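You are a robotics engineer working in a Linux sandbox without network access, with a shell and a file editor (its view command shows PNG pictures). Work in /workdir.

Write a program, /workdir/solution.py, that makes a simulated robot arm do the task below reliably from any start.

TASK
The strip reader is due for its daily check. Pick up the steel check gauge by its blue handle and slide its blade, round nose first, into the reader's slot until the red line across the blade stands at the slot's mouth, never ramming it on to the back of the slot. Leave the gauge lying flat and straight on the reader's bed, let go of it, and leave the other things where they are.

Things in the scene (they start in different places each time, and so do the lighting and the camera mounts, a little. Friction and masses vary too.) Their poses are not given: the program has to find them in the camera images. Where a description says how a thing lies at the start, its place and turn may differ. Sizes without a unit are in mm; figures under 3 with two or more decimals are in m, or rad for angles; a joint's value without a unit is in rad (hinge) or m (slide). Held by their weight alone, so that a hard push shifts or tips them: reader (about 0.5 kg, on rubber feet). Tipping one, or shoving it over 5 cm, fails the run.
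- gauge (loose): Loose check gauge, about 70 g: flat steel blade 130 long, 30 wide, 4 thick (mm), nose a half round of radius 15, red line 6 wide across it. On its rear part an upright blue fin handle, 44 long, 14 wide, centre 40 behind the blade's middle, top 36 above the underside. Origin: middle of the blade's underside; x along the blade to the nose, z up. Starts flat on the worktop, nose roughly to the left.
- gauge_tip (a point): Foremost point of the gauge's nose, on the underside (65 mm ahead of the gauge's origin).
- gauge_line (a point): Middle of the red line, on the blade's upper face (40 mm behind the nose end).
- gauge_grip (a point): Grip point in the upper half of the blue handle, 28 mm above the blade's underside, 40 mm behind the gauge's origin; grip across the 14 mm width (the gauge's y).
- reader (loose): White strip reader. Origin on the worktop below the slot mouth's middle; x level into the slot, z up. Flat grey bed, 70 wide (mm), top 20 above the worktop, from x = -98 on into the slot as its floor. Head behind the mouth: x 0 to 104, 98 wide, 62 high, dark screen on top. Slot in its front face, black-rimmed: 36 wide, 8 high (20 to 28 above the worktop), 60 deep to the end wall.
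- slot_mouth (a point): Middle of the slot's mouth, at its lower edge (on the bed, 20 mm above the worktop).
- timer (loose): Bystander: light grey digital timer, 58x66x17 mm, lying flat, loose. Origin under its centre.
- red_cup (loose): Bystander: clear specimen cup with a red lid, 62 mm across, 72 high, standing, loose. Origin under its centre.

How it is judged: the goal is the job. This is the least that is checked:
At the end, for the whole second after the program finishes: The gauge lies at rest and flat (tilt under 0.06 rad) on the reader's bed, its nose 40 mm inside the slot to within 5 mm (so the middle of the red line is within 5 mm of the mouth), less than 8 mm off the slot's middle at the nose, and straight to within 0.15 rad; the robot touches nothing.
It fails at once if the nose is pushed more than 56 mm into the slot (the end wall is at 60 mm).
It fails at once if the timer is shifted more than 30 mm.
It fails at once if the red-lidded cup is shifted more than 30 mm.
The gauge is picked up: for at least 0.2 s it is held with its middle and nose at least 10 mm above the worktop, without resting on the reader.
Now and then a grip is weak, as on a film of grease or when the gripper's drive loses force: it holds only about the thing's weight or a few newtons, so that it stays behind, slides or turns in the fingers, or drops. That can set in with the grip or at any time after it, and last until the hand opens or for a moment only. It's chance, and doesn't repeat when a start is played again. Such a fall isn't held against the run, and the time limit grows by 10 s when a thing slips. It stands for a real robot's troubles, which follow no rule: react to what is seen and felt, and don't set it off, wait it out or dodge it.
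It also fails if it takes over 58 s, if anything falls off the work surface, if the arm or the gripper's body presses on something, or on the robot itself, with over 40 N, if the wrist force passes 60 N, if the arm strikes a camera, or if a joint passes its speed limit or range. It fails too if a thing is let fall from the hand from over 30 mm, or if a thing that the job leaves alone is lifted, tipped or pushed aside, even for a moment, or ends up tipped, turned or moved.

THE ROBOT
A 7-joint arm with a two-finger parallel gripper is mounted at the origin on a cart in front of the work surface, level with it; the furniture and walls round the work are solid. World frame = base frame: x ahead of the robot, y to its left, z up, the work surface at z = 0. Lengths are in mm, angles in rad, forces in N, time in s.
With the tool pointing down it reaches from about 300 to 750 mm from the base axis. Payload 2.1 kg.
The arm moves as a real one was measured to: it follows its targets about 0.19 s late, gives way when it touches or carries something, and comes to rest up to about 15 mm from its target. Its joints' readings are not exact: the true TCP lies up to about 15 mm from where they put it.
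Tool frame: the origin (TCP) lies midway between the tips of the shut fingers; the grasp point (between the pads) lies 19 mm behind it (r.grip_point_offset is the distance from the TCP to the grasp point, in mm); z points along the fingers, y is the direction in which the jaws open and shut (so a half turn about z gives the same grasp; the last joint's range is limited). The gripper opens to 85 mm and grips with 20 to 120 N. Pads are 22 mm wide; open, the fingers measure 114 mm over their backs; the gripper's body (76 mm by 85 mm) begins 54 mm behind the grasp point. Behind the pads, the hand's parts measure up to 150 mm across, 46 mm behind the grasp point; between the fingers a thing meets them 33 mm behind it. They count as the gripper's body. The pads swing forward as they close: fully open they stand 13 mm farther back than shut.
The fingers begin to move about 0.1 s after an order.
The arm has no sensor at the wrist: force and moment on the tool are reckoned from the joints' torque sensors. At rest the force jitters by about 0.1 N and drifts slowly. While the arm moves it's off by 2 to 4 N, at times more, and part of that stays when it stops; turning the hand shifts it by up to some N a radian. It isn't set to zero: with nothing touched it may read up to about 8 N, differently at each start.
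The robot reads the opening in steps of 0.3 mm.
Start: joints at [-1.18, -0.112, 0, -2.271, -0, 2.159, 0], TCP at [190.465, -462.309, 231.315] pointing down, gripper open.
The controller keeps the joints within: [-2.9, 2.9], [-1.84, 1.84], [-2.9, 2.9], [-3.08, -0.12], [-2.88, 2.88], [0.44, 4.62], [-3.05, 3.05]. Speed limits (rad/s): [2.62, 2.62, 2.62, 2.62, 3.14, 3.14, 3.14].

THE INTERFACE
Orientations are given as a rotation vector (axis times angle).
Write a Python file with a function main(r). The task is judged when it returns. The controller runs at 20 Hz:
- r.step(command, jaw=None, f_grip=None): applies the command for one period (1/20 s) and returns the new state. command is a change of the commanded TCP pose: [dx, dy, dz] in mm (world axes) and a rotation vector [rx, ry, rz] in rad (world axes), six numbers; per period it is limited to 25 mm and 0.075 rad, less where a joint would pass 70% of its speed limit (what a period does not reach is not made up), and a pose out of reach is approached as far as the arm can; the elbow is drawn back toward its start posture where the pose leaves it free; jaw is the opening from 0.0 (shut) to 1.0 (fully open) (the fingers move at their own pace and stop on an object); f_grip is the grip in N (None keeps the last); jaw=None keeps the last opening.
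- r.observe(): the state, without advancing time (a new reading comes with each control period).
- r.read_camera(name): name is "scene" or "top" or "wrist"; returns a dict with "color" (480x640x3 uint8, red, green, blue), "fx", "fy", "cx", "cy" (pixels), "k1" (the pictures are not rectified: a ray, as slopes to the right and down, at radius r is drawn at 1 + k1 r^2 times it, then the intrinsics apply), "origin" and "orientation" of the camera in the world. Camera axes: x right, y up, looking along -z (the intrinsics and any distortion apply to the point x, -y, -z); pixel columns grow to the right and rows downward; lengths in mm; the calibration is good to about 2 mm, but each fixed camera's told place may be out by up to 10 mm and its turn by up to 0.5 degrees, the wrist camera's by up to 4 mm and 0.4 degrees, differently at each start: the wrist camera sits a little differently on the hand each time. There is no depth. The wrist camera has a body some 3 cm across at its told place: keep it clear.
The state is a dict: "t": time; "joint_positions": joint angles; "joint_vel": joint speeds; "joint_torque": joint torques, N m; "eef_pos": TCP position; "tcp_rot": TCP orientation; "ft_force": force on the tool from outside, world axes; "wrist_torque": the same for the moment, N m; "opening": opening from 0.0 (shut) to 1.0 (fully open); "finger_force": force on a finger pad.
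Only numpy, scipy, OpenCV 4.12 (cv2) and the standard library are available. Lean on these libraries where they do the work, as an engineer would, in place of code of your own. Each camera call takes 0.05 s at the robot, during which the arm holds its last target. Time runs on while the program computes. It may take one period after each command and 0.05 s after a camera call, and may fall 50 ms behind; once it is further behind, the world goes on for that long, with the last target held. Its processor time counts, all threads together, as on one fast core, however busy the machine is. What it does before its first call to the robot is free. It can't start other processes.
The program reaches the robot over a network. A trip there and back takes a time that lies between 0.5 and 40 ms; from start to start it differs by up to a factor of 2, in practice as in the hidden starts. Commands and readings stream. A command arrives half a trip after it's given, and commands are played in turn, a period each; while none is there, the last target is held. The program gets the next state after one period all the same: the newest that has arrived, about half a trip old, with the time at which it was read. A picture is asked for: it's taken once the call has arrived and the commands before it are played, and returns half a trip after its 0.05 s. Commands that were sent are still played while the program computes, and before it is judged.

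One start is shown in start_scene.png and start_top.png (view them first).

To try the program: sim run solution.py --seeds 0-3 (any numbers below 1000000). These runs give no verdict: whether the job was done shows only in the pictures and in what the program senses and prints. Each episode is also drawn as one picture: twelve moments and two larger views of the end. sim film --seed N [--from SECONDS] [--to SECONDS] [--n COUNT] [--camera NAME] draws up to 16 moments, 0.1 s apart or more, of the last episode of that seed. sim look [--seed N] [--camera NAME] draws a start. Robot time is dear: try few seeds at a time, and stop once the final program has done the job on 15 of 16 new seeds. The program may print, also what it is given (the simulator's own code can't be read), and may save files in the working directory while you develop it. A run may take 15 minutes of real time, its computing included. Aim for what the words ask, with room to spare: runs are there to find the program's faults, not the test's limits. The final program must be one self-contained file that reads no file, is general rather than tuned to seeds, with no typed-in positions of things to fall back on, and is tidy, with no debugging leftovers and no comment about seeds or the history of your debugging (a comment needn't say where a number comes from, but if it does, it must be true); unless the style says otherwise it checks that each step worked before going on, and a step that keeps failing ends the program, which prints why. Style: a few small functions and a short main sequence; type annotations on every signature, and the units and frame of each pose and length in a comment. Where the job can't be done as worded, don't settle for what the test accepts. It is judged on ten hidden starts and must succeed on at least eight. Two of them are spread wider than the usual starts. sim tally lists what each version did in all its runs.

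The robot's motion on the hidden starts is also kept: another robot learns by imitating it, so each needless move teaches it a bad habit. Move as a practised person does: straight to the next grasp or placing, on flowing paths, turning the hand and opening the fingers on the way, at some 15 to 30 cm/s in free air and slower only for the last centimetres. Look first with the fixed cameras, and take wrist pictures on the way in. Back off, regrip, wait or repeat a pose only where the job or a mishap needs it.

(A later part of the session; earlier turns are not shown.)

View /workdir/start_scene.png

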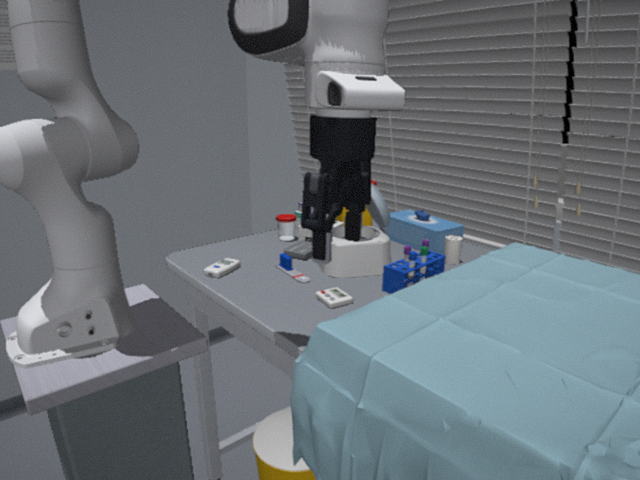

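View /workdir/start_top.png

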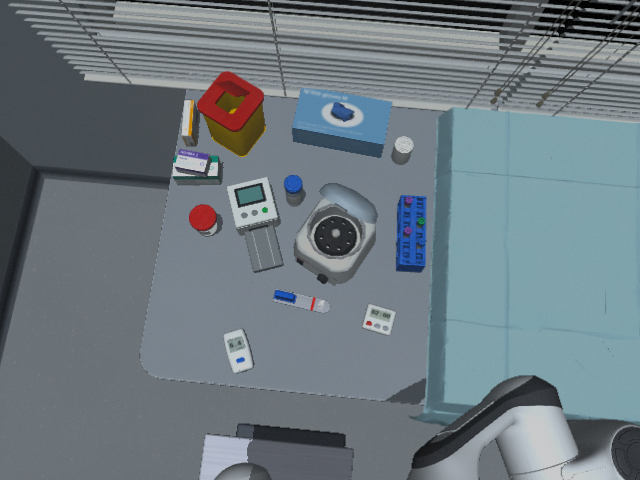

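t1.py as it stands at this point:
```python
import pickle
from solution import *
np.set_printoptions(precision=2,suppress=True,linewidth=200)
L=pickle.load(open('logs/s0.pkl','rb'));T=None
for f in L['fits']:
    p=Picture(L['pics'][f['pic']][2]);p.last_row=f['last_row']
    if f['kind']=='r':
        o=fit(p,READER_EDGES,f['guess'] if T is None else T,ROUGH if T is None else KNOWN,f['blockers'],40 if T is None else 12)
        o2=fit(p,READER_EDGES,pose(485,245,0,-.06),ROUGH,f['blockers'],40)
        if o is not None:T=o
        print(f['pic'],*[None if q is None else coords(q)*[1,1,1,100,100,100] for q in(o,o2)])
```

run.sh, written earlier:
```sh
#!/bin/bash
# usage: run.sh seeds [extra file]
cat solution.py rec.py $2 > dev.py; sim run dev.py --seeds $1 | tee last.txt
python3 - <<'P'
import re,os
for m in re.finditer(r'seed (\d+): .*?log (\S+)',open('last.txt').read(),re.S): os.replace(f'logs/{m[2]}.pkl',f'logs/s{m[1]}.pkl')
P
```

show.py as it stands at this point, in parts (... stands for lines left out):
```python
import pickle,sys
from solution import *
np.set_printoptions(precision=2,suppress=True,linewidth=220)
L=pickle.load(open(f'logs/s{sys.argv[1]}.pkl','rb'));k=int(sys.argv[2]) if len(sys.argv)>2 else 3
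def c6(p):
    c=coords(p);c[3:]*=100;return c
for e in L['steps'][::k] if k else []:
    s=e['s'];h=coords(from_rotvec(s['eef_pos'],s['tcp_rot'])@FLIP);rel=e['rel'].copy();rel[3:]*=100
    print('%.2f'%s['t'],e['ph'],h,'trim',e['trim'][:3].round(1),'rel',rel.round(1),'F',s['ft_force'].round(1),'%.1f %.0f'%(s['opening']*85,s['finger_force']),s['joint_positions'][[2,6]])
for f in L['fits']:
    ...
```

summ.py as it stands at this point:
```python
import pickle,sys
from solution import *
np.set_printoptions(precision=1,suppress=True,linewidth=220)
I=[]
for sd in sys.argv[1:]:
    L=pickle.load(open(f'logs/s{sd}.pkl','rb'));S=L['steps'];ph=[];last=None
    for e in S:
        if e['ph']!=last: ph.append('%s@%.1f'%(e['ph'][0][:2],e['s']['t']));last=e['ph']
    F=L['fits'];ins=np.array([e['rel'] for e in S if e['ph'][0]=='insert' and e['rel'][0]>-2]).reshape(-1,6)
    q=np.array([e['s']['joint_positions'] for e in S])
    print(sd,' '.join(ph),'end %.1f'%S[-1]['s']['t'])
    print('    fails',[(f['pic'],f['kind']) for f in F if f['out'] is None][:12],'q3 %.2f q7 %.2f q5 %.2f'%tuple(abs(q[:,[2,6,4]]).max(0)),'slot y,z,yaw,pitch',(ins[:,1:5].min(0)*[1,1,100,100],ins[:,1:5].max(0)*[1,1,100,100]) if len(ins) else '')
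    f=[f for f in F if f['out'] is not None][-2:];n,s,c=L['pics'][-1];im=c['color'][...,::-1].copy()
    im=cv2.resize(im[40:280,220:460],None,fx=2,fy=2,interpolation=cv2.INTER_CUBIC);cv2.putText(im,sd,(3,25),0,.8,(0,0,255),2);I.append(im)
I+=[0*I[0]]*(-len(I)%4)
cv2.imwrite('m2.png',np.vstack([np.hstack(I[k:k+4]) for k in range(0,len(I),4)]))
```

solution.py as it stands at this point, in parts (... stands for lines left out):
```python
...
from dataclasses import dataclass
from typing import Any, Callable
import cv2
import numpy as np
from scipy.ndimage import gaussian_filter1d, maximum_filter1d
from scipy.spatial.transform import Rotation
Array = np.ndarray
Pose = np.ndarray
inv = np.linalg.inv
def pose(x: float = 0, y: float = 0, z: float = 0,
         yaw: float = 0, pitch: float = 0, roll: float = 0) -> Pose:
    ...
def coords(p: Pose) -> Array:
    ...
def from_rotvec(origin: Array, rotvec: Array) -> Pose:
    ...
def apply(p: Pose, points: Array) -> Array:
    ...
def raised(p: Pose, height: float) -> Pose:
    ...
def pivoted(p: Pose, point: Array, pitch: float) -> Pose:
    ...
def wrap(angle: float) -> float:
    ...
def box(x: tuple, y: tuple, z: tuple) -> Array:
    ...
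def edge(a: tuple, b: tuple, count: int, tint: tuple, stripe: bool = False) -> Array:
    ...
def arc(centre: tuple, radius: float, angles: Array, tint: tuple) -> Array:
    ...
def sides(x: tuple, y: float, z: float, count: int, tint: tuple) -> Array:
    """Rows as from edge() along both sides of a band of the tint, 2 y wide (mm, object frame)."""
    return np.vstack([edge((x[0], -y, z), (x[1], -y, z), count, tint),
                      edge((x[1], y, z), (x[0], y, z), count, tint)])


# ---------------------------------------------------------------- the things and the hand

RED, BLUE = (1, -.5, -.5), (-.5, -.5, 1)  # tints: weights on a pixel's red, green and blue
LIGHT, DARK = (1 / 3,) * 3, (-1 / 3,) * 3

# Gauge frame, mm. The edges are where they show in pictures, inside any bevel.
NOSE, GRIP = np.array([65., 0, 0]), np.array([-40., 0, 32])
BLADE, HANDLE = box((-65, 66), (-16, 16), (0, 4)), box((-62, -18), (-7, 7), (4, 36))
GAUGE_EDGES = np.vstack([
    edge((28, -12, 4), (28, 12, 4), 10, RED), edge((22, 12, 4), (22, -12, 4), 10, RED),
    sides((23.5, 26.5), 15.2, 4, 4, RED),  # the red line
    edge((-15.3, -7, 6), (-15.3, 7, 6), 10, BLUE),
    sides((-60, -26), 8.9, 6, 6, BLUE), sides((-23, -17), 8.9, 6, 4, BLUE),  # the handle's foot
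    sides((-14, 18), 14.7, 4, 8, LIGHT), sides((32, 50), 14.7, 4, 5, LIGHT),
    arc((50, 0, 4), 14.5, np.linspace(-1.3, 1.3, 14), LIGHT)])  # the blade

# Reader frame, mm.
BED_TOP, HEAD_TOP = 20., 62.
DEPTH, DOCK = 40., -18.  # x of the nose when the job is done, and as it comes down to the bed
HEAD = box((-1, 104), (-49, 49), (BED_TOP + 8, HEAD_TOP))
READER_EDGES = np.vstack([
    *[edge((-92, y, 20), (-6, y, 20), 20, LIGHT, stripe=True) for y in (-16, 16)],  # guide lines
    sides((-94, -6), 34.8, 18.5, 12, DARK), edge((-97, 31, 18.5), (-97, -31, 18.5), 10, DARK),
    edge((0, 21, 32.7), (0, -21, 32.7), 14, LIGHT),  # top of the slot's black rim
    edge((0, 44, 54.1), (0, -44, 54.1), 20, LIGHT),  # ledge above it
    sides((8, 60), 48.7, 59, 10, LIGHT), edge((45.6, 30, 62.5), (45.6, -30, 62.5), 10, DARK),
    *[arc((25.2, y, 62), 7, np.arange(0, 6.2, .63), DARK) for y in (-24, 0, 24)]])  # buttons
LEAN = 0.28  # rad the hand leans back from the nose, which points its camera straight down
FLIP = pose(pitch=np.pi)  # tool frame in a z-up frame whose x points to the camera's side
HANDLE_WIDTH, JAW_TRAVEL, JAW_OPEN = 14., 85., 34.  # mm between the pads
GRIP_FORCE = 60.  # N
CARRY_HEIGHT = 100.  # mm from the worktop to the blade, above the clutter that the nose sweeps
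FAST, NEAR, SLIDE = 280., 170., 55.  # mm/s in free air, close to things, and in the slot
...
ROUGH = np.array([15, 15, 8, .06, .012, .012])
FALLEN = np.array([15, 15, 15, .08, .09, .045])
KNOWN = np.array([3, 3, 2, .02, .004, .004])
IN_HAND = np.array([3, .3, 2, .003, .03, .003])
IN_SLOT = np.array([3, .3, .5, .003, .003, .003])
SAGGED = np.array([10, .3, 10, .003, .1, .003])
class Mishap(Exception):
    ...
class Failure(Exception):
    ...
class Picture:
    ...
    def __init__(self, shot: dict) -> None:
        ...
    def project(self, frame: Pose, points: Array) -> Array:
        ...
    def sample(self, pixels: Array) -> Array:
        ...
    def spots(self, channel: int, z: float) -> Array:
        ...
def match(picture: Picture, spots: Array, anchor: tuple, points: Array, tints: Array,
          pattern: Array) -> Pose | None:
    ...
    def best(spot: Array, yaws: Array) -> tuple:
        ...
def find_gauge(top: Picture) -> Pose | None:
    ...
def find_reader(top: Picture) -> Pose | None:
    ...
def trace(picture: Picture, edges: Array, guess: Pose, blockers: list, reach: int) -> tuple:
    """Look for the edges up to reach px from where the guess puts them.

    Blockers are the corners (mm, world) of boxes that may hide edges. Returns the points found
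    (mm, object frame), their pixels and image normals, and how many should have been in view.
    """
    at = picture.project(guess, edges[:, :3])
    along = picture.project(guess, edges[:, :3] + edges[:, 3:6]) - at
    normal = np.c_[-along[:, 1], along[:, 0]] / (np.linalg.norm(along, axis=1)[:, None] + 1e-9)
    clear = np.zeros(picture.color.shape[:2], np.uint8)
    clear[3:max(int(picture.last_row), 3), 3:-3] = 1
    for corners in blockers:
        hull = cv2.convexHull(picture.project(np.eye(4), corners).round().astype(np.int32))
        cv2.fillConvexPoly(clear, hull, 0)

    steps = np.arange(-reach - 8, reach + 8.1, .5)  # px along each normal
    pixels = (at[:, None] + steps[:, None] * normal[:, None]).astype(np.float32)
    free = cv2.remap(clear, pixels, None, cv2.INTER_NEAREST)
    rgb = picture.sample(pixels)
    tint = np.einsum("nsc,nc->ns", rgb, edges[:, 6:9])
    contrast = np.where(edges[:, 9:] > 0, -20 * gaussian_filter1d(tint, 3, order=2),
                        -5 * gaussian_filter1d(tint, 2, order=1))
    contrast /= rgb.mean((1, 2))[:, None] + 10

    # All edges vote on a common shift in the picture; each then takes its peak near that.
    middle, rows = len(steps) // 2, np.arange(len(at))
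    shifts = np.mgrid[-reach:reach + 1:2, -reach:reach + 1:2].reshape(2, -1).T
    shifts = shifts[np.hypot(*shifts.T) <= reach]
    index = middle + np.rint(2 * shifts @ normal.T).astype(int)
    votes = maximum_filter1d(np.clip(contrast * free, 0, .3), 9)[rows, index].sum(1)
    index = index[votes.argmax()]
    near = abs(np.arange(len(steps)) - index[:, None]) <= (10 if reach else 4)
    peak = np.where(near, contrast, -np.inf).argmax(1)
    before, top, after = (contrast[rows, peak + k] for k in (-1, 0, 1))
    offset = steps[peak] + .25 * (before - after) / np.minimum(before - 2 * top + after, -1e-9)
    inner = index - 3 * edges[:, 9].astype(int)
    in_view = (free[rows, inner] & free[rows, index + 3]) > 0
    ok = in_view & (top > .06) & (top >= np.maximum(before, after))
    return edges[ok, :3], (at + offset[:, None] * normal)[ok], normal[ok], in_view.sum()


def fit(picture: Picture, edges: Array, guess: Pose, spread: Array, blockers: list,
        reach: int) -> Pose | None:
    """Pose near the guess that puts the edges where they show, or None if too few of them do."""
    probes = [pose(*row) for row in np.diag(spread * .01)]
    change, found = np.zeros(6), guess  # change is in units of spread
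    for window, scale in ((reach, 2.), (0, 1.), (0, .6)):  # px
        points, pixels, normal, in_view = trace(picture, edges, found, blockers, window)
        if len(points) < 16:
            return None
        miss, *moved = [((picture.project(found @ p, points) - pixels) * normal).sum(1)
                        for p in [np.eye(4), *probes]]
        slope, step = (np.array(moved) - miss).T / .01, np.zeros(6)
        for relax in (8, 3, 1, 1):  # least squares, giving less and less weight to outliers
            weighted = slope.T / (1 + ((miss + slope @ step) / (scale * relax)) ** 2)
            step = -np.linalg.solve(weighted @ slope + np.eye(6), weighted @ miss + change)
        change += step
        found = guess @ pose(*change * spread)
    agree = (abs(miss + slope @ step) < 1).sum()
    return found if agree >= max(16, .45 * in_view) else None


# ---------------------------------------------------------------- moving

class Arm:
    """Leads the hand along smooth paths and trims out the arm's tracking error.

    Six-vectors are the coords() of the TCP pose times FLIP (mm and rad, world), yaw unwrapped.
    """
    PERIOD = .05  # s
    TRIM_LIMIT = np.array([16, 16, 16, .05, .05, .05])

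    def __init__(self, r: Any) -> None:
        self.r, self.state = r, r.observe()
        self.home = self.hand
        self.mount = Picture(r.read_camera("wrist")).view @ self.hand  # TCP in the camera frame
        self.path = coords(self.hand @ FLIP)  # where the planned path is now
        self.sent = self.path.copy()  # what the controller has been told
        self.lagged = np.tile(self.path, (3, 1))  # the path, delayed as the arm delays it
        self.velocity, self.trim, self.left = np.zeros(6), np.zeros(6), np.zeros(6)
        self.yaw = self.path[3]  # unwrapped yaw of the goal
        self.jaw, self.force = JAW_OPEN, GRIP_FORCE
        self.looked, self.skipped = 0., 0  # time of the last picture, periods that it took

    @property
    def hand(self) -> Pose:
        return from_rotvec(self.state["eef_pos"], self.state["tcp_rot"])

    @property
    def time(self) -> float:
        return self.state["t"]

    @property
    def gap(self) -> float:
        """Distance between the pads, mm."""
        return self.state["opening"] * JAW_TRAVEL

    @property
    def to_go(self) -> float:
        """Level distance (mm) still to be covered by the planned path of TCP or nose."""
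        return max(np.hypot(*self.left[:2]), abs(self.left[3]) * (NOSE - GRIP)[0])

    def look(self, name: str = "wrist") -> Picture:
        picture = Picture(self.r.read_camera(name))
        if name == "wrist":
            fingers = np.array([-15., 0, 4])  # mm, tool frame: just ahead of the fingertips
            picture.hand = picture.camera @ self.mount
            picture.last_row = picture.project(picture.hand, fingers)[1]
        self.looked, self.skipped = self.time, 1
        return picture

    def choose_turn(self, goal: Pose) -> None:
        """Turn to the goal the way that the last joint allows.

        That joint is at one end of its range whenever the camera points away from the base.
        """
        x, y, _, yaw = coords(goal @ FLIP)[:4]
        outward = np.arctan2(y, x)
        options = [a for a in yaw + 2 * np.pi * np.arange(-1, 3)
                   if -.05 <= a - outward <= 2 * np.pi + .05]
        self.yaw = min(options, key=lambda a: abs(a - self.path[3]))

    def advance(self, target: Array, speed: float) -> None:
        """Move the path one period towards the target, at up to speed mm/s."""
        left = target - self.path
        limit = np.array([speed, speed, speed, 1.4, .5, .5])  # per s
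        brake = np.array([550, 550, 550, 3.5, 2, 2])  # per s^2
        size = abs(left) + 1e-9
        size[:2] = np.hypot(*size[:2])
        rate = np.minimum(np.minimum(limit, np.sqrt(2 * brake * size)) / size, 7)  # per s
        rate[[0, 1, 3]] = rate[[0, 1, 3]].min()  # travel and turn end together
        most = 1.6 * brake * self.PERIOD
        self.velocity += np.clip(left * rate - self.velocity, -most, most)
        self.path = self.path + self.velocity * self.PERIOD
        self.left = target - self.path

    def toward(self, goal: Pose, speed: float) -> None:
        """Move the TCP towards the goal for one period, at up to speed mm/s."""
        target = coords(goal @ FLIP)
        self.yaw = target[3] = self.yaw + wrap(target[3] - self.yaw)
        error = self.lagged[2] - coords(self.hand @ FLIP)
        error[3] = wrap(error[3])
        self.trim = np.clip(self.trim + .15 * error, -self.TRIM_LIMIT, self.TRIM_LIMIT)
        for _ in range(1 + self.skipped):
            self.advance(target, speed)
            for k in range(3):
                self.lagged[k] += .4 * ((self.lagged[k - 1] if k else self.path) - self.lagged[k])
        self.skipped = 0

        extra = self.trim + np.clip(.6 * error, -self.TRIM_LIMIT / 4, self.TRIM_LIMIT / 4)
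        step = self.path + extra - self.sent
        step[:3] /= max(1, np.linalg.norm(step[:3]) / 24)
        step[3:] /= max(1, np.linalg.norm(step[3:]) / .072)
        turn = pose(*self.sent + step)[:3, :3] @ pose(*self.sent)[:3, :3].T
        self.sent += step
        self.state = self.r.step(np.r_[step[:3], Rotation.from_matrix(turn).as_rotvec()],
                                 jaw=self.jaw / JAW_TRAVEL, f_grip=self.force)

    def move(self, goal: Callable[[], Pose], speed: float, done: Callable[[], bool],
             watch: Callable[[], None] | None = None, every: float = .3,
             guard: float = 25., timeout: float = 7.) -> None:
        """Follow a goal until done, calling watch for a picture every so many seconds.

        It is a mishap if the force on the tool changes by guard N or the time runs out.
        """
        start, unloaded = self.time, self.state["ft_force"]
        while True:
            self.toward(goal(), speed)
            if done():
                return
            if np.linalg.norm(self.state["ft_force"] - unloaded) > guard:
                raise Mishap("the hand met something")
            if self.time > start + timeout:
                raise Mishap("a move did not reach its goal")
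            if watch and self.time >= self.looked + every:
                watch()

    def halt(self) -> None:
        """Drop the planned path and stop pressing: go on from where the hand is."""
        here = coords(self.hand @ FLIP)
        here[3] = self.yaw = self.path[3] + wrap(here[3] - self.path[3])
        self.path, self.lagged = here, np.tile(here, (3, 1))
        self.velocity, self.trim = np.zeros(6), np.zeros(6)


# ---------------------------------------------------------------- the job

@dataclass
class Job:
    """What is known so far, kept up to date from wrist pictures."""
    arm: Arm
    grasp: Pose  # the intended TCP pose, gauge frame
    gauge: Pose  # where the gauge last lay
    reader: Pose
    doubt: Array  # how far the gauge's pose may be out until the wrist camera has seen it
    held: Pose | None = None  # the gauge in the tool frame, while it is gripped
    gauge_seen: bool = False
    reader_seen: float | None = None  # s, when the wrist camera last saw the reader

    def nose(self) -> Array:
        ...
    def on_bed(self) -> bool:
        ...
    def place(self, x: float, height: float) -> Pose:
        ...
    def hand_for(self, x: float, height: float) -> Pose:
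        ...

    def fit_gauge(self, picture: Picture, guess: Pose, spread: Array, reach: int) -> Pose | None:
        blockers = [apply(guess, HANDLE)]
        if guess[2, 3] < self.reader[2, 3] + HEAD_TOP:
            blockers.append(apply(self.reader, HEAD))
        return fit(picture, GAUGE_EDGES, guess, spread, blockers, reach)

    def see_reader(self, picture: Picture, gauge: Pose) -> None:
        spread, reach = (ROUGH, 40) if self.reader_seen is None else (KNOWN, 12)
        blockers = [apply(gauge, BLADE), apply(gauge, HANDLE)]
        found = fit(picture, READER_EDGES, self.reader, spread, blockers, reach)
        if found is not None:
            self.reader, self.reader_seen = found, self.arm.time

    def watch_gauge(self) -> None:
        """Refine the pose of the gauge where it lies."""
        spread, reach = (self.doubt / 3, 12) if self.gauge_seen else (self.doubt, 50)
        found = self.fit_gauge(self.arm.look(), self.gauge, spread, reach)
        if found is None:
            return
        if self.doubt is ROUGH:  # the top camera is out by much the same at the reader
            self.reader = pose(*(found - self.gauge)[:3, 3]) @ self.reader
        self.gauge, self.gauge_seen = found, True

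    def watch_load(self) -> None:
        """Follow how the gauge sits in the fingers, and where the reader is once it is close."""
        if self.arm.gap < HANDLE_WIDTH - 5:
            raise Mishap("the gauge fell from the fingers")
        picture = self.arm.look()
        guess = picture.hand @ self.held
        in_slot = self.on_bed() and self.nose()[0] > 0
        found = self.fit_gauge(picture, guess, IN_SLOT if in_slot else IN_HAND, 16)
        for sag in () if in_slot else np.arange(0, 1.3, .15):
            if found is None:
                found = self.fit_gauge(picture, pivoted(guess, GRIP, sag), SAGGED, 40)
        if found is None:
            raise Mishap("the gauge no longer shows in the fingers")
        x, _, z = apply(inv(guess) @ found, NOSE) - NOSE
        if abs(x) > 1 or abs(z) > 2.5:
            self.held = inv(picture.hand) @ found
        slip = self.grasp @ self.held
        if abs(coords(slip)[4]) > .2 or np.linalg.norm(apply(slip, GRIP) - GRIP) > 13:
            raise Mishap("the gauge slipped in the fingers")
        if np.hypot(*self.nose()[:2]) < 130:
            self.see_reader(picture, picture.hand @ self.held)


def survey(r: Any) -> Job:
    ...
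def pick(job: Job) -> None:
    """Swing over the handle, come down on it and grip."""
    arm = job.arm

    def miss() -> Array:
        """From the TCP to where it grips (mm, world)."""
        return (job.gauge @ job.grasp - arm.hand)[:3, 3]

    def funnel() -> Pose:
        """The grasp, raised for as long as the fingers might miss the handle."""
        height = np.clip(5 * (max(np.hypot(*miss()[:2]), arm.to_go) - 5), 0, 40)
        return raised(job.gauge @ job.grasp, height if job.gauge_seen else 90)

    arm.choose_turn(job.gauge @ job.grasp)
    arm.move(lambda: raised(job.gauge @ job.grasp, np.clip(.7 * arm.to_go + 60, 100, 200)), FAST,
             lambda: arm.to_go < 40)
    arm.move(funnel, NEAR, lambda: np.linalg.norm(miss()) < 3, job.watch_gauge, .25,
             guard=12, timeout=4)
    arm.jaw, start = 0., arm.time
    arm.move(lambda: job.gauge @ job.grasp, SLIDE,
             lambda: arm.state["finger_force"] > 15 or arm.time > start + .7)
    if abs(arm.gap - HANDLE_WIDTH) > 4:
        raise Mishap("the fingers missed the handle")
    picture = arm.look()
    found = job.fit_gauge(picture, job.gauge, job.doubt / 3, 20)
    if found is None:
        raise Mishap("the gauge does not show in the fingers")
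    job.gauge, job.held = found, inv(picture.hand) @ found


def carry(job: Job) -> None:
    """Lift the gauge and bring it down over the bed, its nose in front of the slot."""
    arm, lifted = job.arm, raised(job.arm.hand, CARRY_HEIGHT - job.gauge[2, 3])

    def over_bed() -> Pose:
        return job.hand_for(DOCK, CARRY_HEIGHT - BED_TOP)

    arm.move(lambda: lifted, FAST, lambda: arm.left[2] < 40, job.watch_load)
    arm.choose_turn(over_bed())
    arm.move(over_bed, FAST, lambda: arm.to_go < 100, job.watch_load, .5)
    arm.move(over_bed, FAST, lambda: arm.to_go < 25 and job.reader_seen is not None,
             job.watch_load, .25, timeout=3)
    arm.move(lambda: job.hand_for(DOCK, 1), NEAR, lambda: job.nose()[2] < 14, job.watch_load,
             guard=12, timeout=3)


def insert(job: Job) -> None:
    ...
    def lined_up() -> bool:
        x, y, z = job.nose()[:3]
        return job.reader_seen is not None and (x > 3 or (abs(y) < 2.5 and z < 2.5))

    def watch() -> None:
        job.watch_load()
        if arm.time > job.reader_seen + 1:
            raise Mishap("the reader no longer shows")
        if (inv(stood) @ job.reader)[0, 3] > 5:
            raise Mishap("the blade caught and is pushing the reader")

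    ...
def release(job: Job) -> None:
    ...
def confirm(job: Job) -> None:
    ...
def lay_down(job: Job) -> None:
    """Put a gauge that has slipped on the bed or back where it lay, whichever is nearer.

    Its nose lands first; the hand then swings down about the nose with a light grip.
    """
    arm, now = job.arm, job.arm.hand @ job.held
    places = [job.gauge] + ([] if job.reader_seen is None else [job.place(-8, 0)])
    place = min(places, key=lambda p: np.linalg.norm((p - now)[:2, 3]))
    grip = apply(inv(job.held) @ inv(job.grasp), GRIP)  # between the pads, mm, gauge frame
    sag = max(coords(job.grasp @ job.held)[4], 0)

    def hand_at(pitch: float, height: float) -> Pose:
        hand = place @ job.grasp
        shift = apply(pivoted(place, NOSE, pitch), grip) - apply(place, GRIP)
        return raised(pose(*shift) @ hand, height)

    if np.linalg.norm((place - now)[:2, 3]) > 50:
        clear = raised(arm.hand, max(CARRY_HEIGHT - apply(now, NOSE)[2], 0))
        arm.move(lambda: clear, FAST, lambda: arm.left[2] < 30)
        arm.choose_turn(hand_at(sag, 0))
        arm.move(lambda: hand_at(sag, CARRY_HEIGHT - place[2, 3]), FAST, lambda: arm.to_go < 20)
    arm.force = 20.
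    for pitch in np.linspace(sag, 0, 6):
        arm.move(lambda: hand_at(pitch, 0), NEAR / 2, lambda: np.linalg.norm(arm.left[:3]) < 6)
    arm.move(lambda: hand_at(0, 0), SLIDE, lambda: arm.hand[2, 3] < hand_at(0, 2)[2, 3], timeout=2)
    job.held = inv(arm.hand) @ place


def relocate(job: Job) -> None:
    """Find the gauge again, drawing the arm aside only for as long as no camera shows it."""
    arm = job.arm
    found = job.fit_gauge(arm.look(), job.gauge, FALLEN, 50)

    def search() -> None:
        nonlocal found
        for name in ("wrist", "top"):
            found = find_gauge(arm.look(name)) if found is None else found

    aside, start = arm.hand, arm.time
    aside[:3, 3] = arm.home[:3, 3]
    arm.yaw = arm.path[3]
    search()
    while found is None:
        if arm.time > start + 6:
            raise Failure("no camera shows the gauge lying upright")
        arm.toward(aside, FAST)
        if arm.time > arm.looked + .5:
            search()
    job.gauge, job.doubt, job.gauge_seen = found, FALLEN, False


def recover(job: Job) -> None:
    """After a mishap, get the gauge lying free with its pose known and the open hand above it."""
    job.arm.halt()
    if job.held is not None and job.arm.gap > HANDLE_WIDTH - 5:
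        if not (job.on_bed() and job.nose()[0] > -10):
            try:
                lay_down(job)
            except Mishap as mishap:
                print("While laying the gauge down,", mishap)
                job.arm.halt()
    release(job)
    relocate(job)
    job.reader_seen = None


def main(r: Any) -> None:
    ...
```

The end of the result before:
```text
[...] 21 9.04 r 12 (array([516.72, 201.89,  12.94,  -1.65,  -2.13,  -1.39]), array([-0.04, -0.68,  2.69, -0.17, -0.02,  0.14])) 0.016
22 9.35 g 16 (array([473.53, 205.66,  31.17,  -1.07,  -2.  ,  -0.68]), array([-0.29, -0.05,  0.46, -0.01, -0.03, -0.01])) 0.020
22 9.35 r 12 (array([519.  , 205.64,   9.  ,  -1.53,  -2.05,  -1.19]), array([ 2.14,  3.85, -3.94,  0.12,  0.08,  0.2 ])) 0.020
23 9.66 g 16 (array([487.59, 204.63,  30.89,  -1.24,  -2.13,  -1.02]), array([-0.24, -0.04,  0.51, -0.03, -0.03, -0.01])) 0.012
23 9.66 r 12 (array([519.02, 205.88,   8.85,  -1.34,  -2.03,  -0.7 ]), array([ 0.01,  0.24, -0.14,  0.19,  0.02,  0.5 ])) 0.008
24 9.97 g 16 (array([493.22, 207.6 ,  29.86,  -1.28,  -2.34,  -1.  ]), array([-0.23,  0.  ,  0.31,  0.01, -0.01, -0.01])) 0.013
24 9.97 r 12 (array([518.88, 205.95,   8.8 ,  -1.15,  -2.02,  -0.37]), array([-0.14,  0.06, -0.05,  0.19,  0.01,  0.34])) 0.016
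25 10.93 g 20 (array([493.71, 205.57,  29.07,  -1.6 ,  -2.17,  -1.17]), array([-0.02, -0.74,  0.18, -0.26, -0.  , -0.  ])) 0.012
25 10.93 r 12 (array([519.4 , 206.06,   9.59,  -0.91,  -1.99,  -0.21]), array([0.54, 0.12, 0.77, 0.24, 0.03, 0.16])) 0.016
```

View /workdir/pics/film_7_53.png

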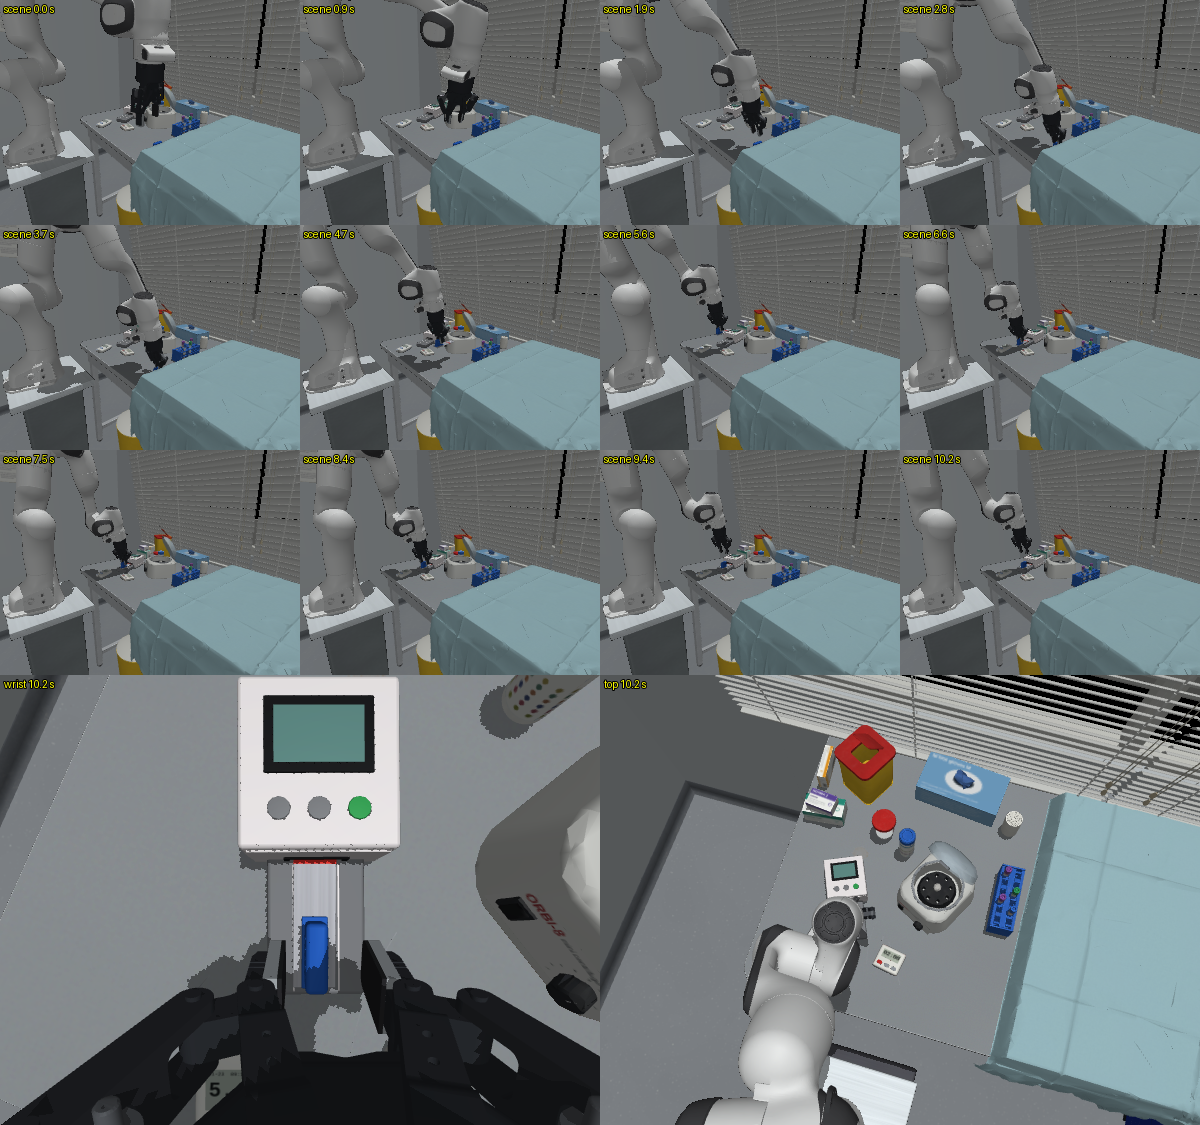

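```bash
cd /workdir; cp logs/s0.pkl logs/s2.pkl; cat > dbg.py <<'E'
import pickle,sys
from solution import *
L=pickle.load(open(f'logs/s{sys.argv[1]}.pkl','rb'));kind=sys.argv[2];I=[]
for i in map(int,sys.argv[3:]):
    f=[f for f in L['fits'] if f['pic']==i and f['kind']==kind][0];c=L['pics'][i][2];p=Picture(c);p.last_row=f['last_row']
    E=GAUGE_EDGES if kind=='g' else READER_EDGES
    o=fit(p,E,f['guess'],f['spread'],f['blockers'],f['reach']);T=f['guess'] if o is None else o
    pts,pix,n,k=trace(p,E,T,f['blockers'],0 if o is not None else f['reach'])
    im=cv2.resize(c['color'][:300,170:490,::-1],None,fx=2,fy=2,interpolation=cv2.INTER_CUBIC)
    for u in p.project(T,E[:,:3]): cv2.circle(im,tuple(int(v) for v in (u-[170,0])*2+1),1,(0,0,255),-1)
    for u in pix: cv2.circle(im,tuple(int(v) for v in (u-[170,0])*2+1),3,(0,255,0),1)
    cv2.putText(im,f'{i} {o is not None} {len(pts)}/{k}',(3,590),0,.7,(0,255,255));I.append(im)
I+=[0*I[0]]*(-len(I)%3)
cv2.imwrite('m.png',np.vstack([np.hstack(I[k:k+3]) for k in range(0,len(I),3)]))
E
python3 dbg.py 2 r 17 18 19 20 21 22
```

View /workdir/m.png

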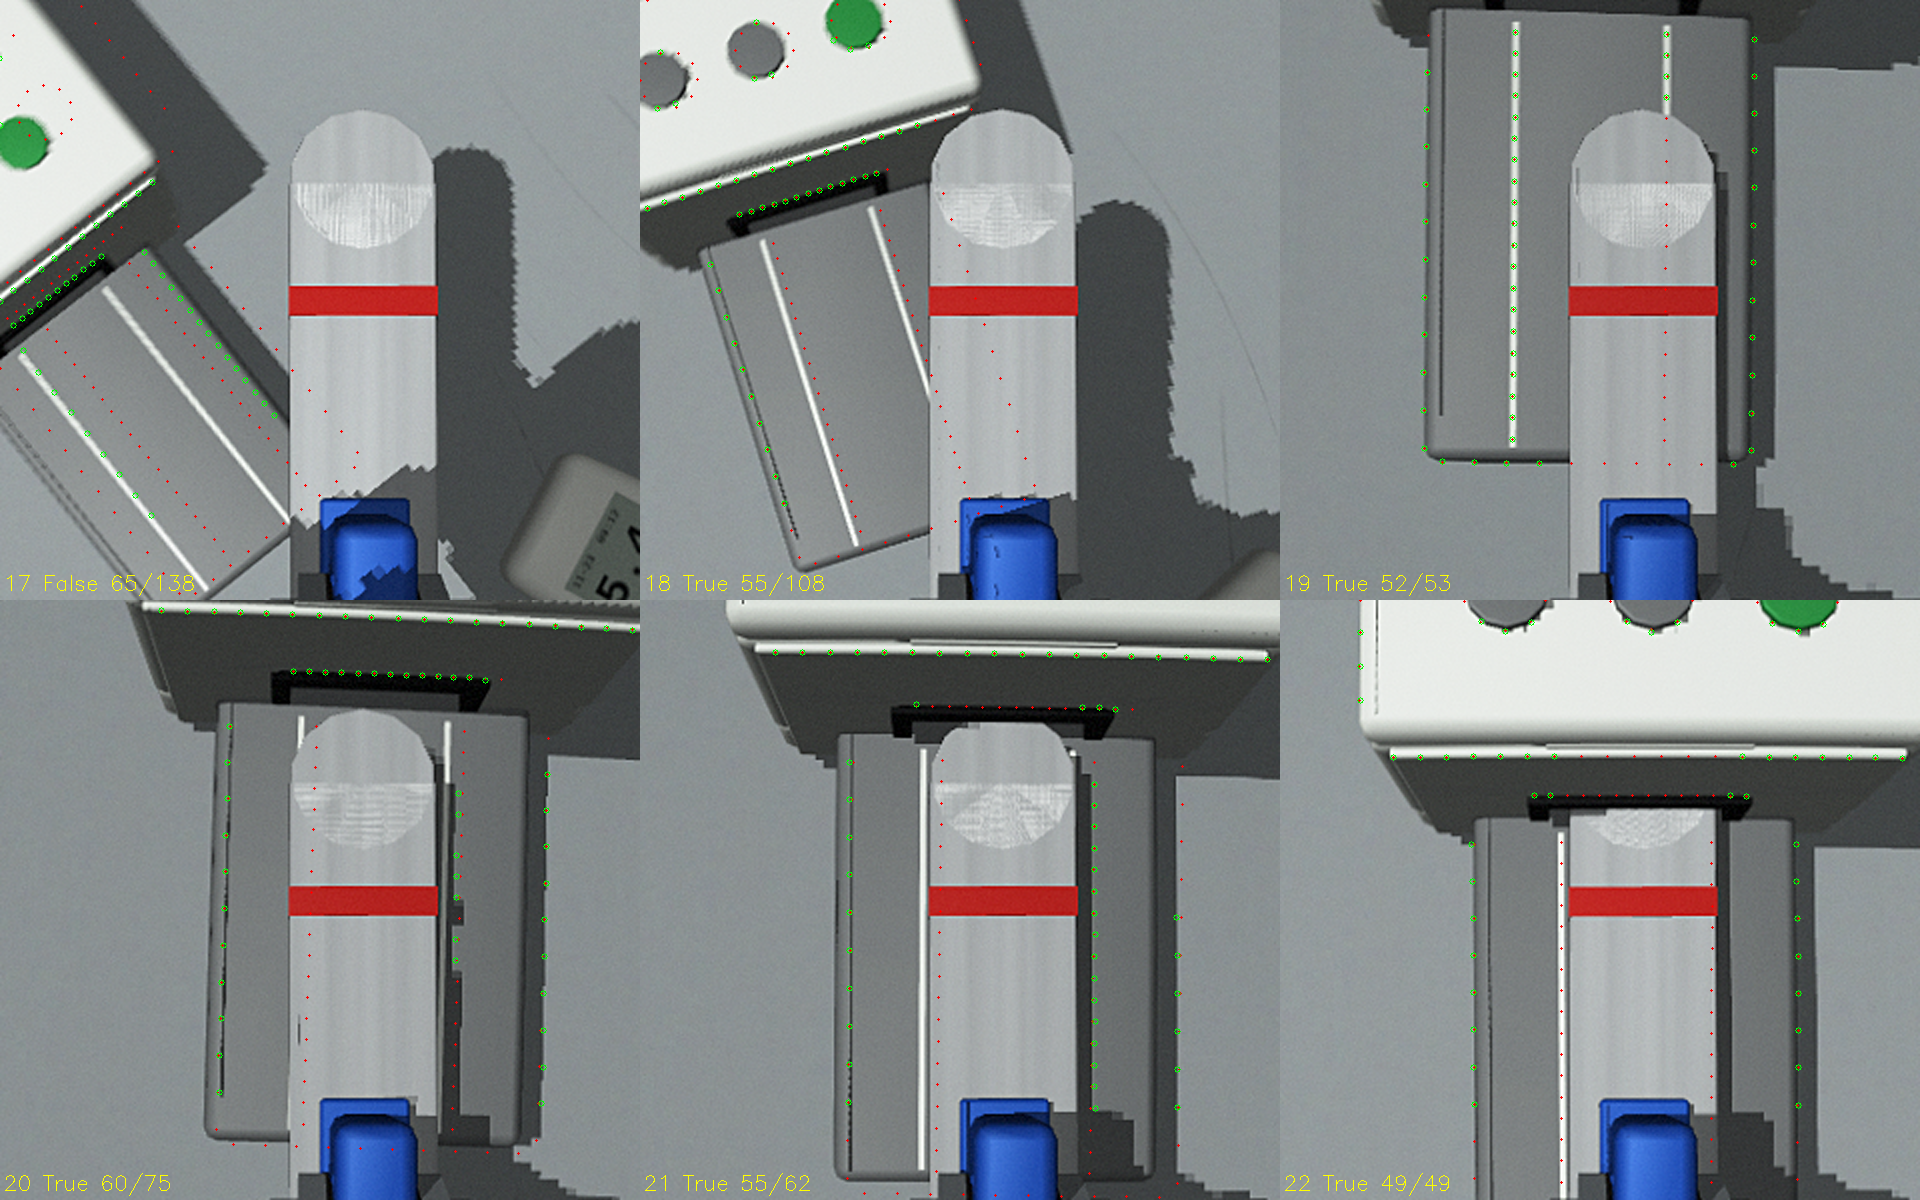

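```bash
cd /workdir; cat > ed.py <<'E'
s=open('solution.py').read()
def rep(a,b):
    global s
    assert s.count(a)==1,a
    s=s.replace(a,b)
def between(a,b,new):
    global s
    i=s.index(a);j=s.index(b,i) if b else len(s)
    s=s[:i]+new+s[j:]
def save(): open('solution.py','w').write(s)
E
python3 - <<'E'
from ed import *
rep("""    sides((-94, -6), 34.8, 18.5, 12, DARK), edge((-97, 31, 18.5), (-97, -31, 18.5), 10, DARK),
    edge((0, 21, 32.7), (0, -21, 32.7), 14, LIGHT),  # top of the slot's black rim
""","""    edge((-1, -22.7, 23), (-1, -22.7, 30), 6, DARK), edge((0, -21, 32.7), (0, 21, 32.7), 14, DARK),
    edge((-1, 22.7, 30), (-1, 22.7, 23), 6, DARK),  # the slot's black rim
""")
rep("sides((8, 60), 48.7, 59, 10, LIGHT), edge((45.6, 30, 62.5), (45.6, -30, 62.5), 10, DARK),","sides((6, 50), 48.7, 59, 10, LIGHT),  # the head's sides\n    edge((45.6, 30, 62.5), (45.6, -30, 62.5), 10, DARK),  # the screen's frame")
rep("""    contrast = np.where(edges[:, 9:] > 0, -20 * gaussian_filter1d(tint, 3, order=2),
                        -5 * gaussian_filter1d(tint, 2, order=1))
    contrast /= rgb.mean((1, 2))[:, None] + 10
""","""    fall = -5 * gaussian_filter1d(tint, 2, order=1) / (rgb.mean((1, 2))[:, None] + 10)
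    ridge = np.sqrt(np.roll(fall, -3, 1).clip(0) * np.roll(-fall, 3, 1).clip(0))
    contrast = np.where(edges[:, 9:] > 0, ridge, fall)
""")
rep("""    votes = maximum_filter1d(np.clip(contrast * free, 0, .3), 9)[rows, index].sum(1)
    index = index[votes.argmax()]
    near = abs(np.arange(len(steps)) - index[:, None]) <= (10 if reach else 4)
""","""    support = np.where(free, maximum_filter1d(contrast.clip(0, .3), 7), .1)
    index = index[(support[rows, index].sum(1) - .02 * np.hypot(*shifts.T)).argmax()]
    near = abs(np.arange(len(steps)) - index[:, None]) <= min(4 + reach // 2, 10)
""")
rep("np.mgrid[-reach:reach + 1:2, -reach:reach + 1:2].reshape(2, -1).T","2 * np.indices([reach // 2 * 2 + 1] * 2).reshape(2, -1).T - reach // 2 * 2")
rep("for window, scale in ((reach, 2.), (0, 1.), (0, .6)):","for window, scale in ((reach, 2.), (reach // 6, 1.), (0, .6)):")
between("    def see_reader","    def watch_gauge",'''    def see_reader(self, picture: Picture, gauge: Pose) -> None:
        """Refine the reader's pose, which is the less sure the further the hand has moved."""
        doubt = 1.
        if self.seen_from is not None:
            moved = coords(inv(self.seen_from) @ picture.hand)
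            doubt = min(.1 + np.linalg.norm(moved * [1, 1, 1, 100, 100, 100]) / 250, 1)
        found = fit(picture, READER_EDGES, self.reader, ROUGH * doubt,
                    [apply(gauge, BLADE), apply(gauge, HANDLE)], int(40 * doubt))
        self.reader_misses = self.reader_misses + 1 if found is None else 0
        if found is not None:
            self.reader, self.seen_from = found, picture.hand

''')
rep("""    reader_seen: float | None = None  # s, when the wrist camera last saw the reader
""","""    seen_from: Pose | None = None  # TCP pose when the wrist camera last saw the reader
    reader_misses: int = 0  # pictures since then
""")
rep("""        if np.hypot(*self.nose()[:2]) < 130:
""","""        x, y, _, yaw = self.nose()[:4]
        if np.hypot(x, y) < 130 and abs(yaw) < 1.2:
""")
rep("arm.to_go < 25 and job.reader_seen is not None","arm.to_go < 20 and job.seen_from is not None")
rep("job.hand_for(DOCK, 1), NEAR, lambda: job.nose()[2] < 14","job.hand_for(DOCK, 6), NEAR, lambda: job.nose()[2] < 22")
rep("return job.reader_seen is not None and (x > 3 or (abs(y) < 2.5 and z < 2.5))","return not job.reader_misses and (x > 3 or (x > -10 and abs(y) < 2.5 and z < 2.5))")
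rep("if arm.time > job.reader_seen + 1:","if job.reader_misses > 1:")
rep("job.reader_seen is None else [job.place","job.seen_from is None else [job.place")
rep("""    relocate(job)
    job.reader_seen = None
""","""    relocate(job)
""")
rep("""    found = job.fit_gauge(arm.look(), job.gauge, FALLEN, 50)
""","""    picture = arm.look()
    reader = find_reader(picture)
    if reader is not None:
        job.reader, job.seen_from = reader, None
        job.see_reader(picture, job.gauge)
    found = job.fit_gauge(picture, job.gauge, FALLEN, 50)
""")
rep("speed, speed, speed, 1.4,","speed, speed, speed, 1.25,")
between("        for _ in range(1 + self.skipped):","        self.state = self.r.step",'''        if self.skipped:  # make up the period in which the arm held its target for a picture
            self.advance(target, speed)
            self.delay()
        self.advance(target, speed)
        self.skipped = False

        extra = self.trim + np.clip(.6 * error, -self.TRIM_LIMIT / 4, self.TRIM_LIMIT / 4)
        step = self.path + extra - self.sent
        step[:3] /= max(1, np.linalg.norm(step[:3]) / 24)
        step[3:] /= max(1, np.linalg.norm(step[3:]) / .073)
        turn = pose(*self.sent + step)[:3, :3] @ pose(*self.sent)[:3, :3].T
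        self.sent += step
        self.lagged[0] = self.sent - extra
        self.delay()
''')
rep("""    def toward(""",'''    def delay(self) -> None:
        """Run the model of the arm's lag for one period."""
        for k in range(1, 4):
            self.lagged[k] += .4 * (self.lagged[k - 1] - self.lagged[k])

    def toward(''')
rep("error = self.lagged[2]","error = self.lagged[-1]")
rep("np.tile(self.path, (3, 1))  # the path, delayed as the arm delays it","np.tile(self.path, (4, 1))  # the path, ever more delayed; last: as by the arm")
rep("np.tile(here, (3, 1))","np.tile(here, (4, 1))")
rep("self.looked, self.skipped = 0., 0  # time of the last picture, periods that it took","self.looked, self.skipped = 0., False  # time of the last picture; taken since the last step")
rep("self.time, 1\n","self.time, True\n")
save()
E
cat > t1.py <<'E'
import pickle,sys,types
from solution import *
np.set_printoptions(precision=2,suppress=True,linewidth=200)
for sd in sys.argv[1:]:
  L=pickle.load(open(f'logs/s{sd}.pkl','rb'));job=None
  mount=Picture(L['pics'][0][2]).view@from_rotvec(L['pics'][0][1]['eef_pos'],L['pics'][0][1]['tcp_rot'])
  for f in L['fits']:
    p=Picture(L['pics'][f['pic']][2]);p.last_row=f['last_row'];p.hand=p.camera@mount
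    if f['kind']=='g' and f['out'] is not None: G=f['out']
    if f['kind']=='r':
        if job is None: job=Job(None,None,None,f['guess'],ROUGH)
        job.see_reader(p,G);pts,pix,n,k=trace(p,READER_EDGES,job.reader,f['blockers'],0)
        e=((p.project(job.reader,pts)-pix)*n).sum(1);m=abs(abs(pts[:,1])-22.7)<.01
        print(sd,f['pic'],job.reader_misses,coords(job.reader)*[1,1,1,100,100,100],len(pts),k,e[m&(pts[:,1]>0)].round(1),e[m&(pts[:,1]<0)].round(1))
E
python3 t1.py 2
```

```text
2 9 1 [523.09 199.19   2.92  -1.     0.     0.  ] 0 0 [] []
2 10 0 [522.95 198.77   5.94  -0.03  -2.06  -1.31] 105 115 [ 0.3 -1.6 -0.6 -0.6] [-1.5 -0.8 -1.  -1.  -1.7 -0.9]
2 16 0 [519.96 209.11   8.92  -0.74  -2.36  -0.91] 82 82 [] [-0.   0.1  0.2  0.4  0.  -0.1]
2 17 0 [518.99 209.14   9.34  -0.41  -2.43  -0.83] 133 139 [1.2 0.3 0.4 0.4 0.6] [0.4 0.4 0.6 0.6 0.8 0.9]
2 18 0 [518.14 207.96   8.46  -0.61  -2.43  -0.65] 113 113 [-0.1  0.5  0.1 -0.1  0.2  0.3] [0.8 0.7 0.5 0.5 0.4 0.5]
2 19 0 [518.13 206.55   8.57  -0.63  -2.43  -0.65] 24 24 [] []
2 20 0 [517.88 205.97   8.59  -1.41  -2.38  -0.61] 55 55 [ 0.4  0.1  0.1  0.2  0.  -0. ] [ 0.1  0.1  0.1  0.1 -0.  -0.1]
2 21 0 [519.13 205.8    8.61  -1.27  -2.37  -0.59] 38 38 [ 0.1  0.  -0.1 -0.2 -0.1  0. ] [ 0.4  0.4  0.1  0.1  0.1 -0. ]
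2 22 0 [519.28 205.8    8.75  -1.22  -2.37  -0.56] 47 47 [-0.1 -0.   0.1  0.  -0.1 -0.3] [ 0.4  0.3  0.   0.  -0.1 -0. ]
2 23 0 [519.19 205.93   8.81  -1.2   -2.34  -0.49] 82 83 [-0.  -0.1 -0.1 -0.2 -0.1 -0.6] [ 0.1  0.  -0.1 -0.3 -0.1]
2 24 0 [519.03 205.87   8.76  -1.07  -2.32  -0.46] 72 74 [-0.4 -0.5 -0.3 -0.1 -0.1 -0.2] [-1.8 -0.2 -0.5 -0.5  0.1]
2 25 0 [519.44 206.04   9.6   -1.01  -2.14  -0.29] 82 82 [ 0.  -0.2 -1.  -1.2 -0.9 -0.6] [-0.5 -0.7 -0.8 -0.9 -1.2 -1.7]
```

```bash
cd /workdir; ./run.sh 44,27,36,20,25,70; python3 summ.py 44 27 36 20 25 70
```

View /workdir/m2.png

```text
seed 44: ran (10.48 s)
  peaks (forces smoothed over 0.04 s; joint_speed as a share of its limit): {'wrist_N': 4.58, 'joint_speed': 0.54}
  printed:
    Done: the nose is 39.3 mm in, -0.5 mm off the middle and turned 0.011 rad
    log 2233_-799
seed 27: ran (11.66 s)
  peaks (forces smoothed over 0.04 s; joint_speed as a share of its limit): {'wrist_N': 5.7, 'joint_speed': 0.45}
  printed:
    Done: the nose is 38.5 mm in, 1.7 mm off the middle and turned 0.002 rad
    log 2099_-715
seed 36: ran (18.32 s, 0.07 s of it while the program computed)
  peaks (forces smoothed over 0.04 s; joint_speed as a share of its limit): {'wrist_N': 4.73, 'joint_speed': 0.6}
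  printed:
    Attempt 1: the reader no longer shows
    Done: the nose is 38.4 mm in, -0.2 mm off the middle and turned 0.000 rad
    log 1913_-806
seed 20: stopped at 26.99 s: the program stopped with an error, or used up its computing time (26.99 s)
  peaks (forces smoothed over 0.04 s; joint_speed as a share of its limit): {'wrist_N': 34.9, 'joint_speed': 0.64}
  printed:
    Traceback (most recent call last):
      File "/workdir/dev.py", line 735, in main
        _pk.dump(_LOG,open(f'logs/{key}.pkl','wb'))
        ~~~~~~~~^^^^^^^^^^^^^^^^^^^^^^^^^^^^^^^^^^^
    OSError: [Errno 27] File too large
    Attempt 1: the hand met something
    While laying the gauge down, the hand met something
    Attempt 2: the hand met something
    While laying the gauge down, the hand met something
    Attempt 3: a move did not reach its goal
    Attempt 4: a move did not reach its goal
    Stopped: every attempt went wrong
    log 2265_-643
seed 25: ran (11.12 s)
  peaks (forces smoothed over 0.04 s; joint_speed as a share of its limit): {'wrist_N': 5.16, 'joint_speed': 0.46}
  printed:
    Done: the nose is 38.7 mm in, 1.6 mm off the middle and turned -0.001 rad
    log 2006_-588
seed 70: ran (30.14 s)
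  peaks (forces smoothed over 0.04 s; joint_speed as a share of its limit): {'wrist_N': 3.06, 'joint_speed': 0.62}
  printed:
    Attempt 1: a move did not reach its goal
    Attempt 2: a move did not reach its goal
    Attempt 3: a move did not reach its goal
    Attempt 4: a move did not reach its goal
    Stopped: every attempt went wrong
    log 1993_-601
seed 20 drawn, picture: /workdir/pics/film_13_20.png
seed 25 drawn, picture: /workdir/pics/film_13_25.png
seed 27 drawn, picture: /workdir/pics/film_13_27.png
seed 36 drawn, picture: /workdir/pics/film_13_36.png
seed 44 drawn, picture: /workdir/pics/film_13_44.png
seed 70 drawn, picture: /workdir/pics/film_13_70.png
6 run
44 pi@0.2 pi@1.6 pi@3.5 ca@3.9 ca@4.2 ca@5.2 ca@5.7 in@6.4 in@7.2 in@8.0 re@8.3 re@8.5 end 9.1
    fails [] q3 0.43 q7 2.55 q5 0.81 slot y,z,yaw,pitch (array([-2.2, -0.1, -0.4, -0.6]), array([-0.6,  3.6, -0.1, -0.1]))
27 pi@0.2 pi@2.5 pi@4.3 ca@4.6 ca@5.0 ca@5.9 ca@6.6 in@7.3 in@8.1 in@8.9 re@9.5 re@9.7 end 10.3
    fails [(2, 'g')] q3 0.48 q7 2.47 q5 0.79 slot y,z,yaw,pitch (array([-0.2, -0.8, -0.6, -0.9]), array([ 2.4,  4.1,  0.1, -0.2]))
36 pi@0.2 pi@2.1 pi@3.6 ca@4.0 ca@4.4 ca@8.5 ca@9.1 in@9.8 in@10.6 in@11.4 re@11.5 re@11.7 pi@12.4 pi@12.5 pi@15.0 in@15.3 in@15.4 in@15.4 re@16.0 re@16.2 end 16.9
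    fails [(10, 'r'), (26, 'r'), (27, 'r')] q3 0.53 q7 3.03 q5 0.65 slot y,z,yaw,pitch (array([-0.7, -0.4, -1.5, -3.9]), array([ 2.8,  5. , -0.1, -0.7]))
Traceback (most recent call last):
  File "/workdir/summ.py", line 6, in <module>
    L=pickle.load(open(f'logs/s{sd}.pkl','rb'));S=L['steps'];ph=[];last=None
_pickle.UnpicklingError: pickle data was truncated
```

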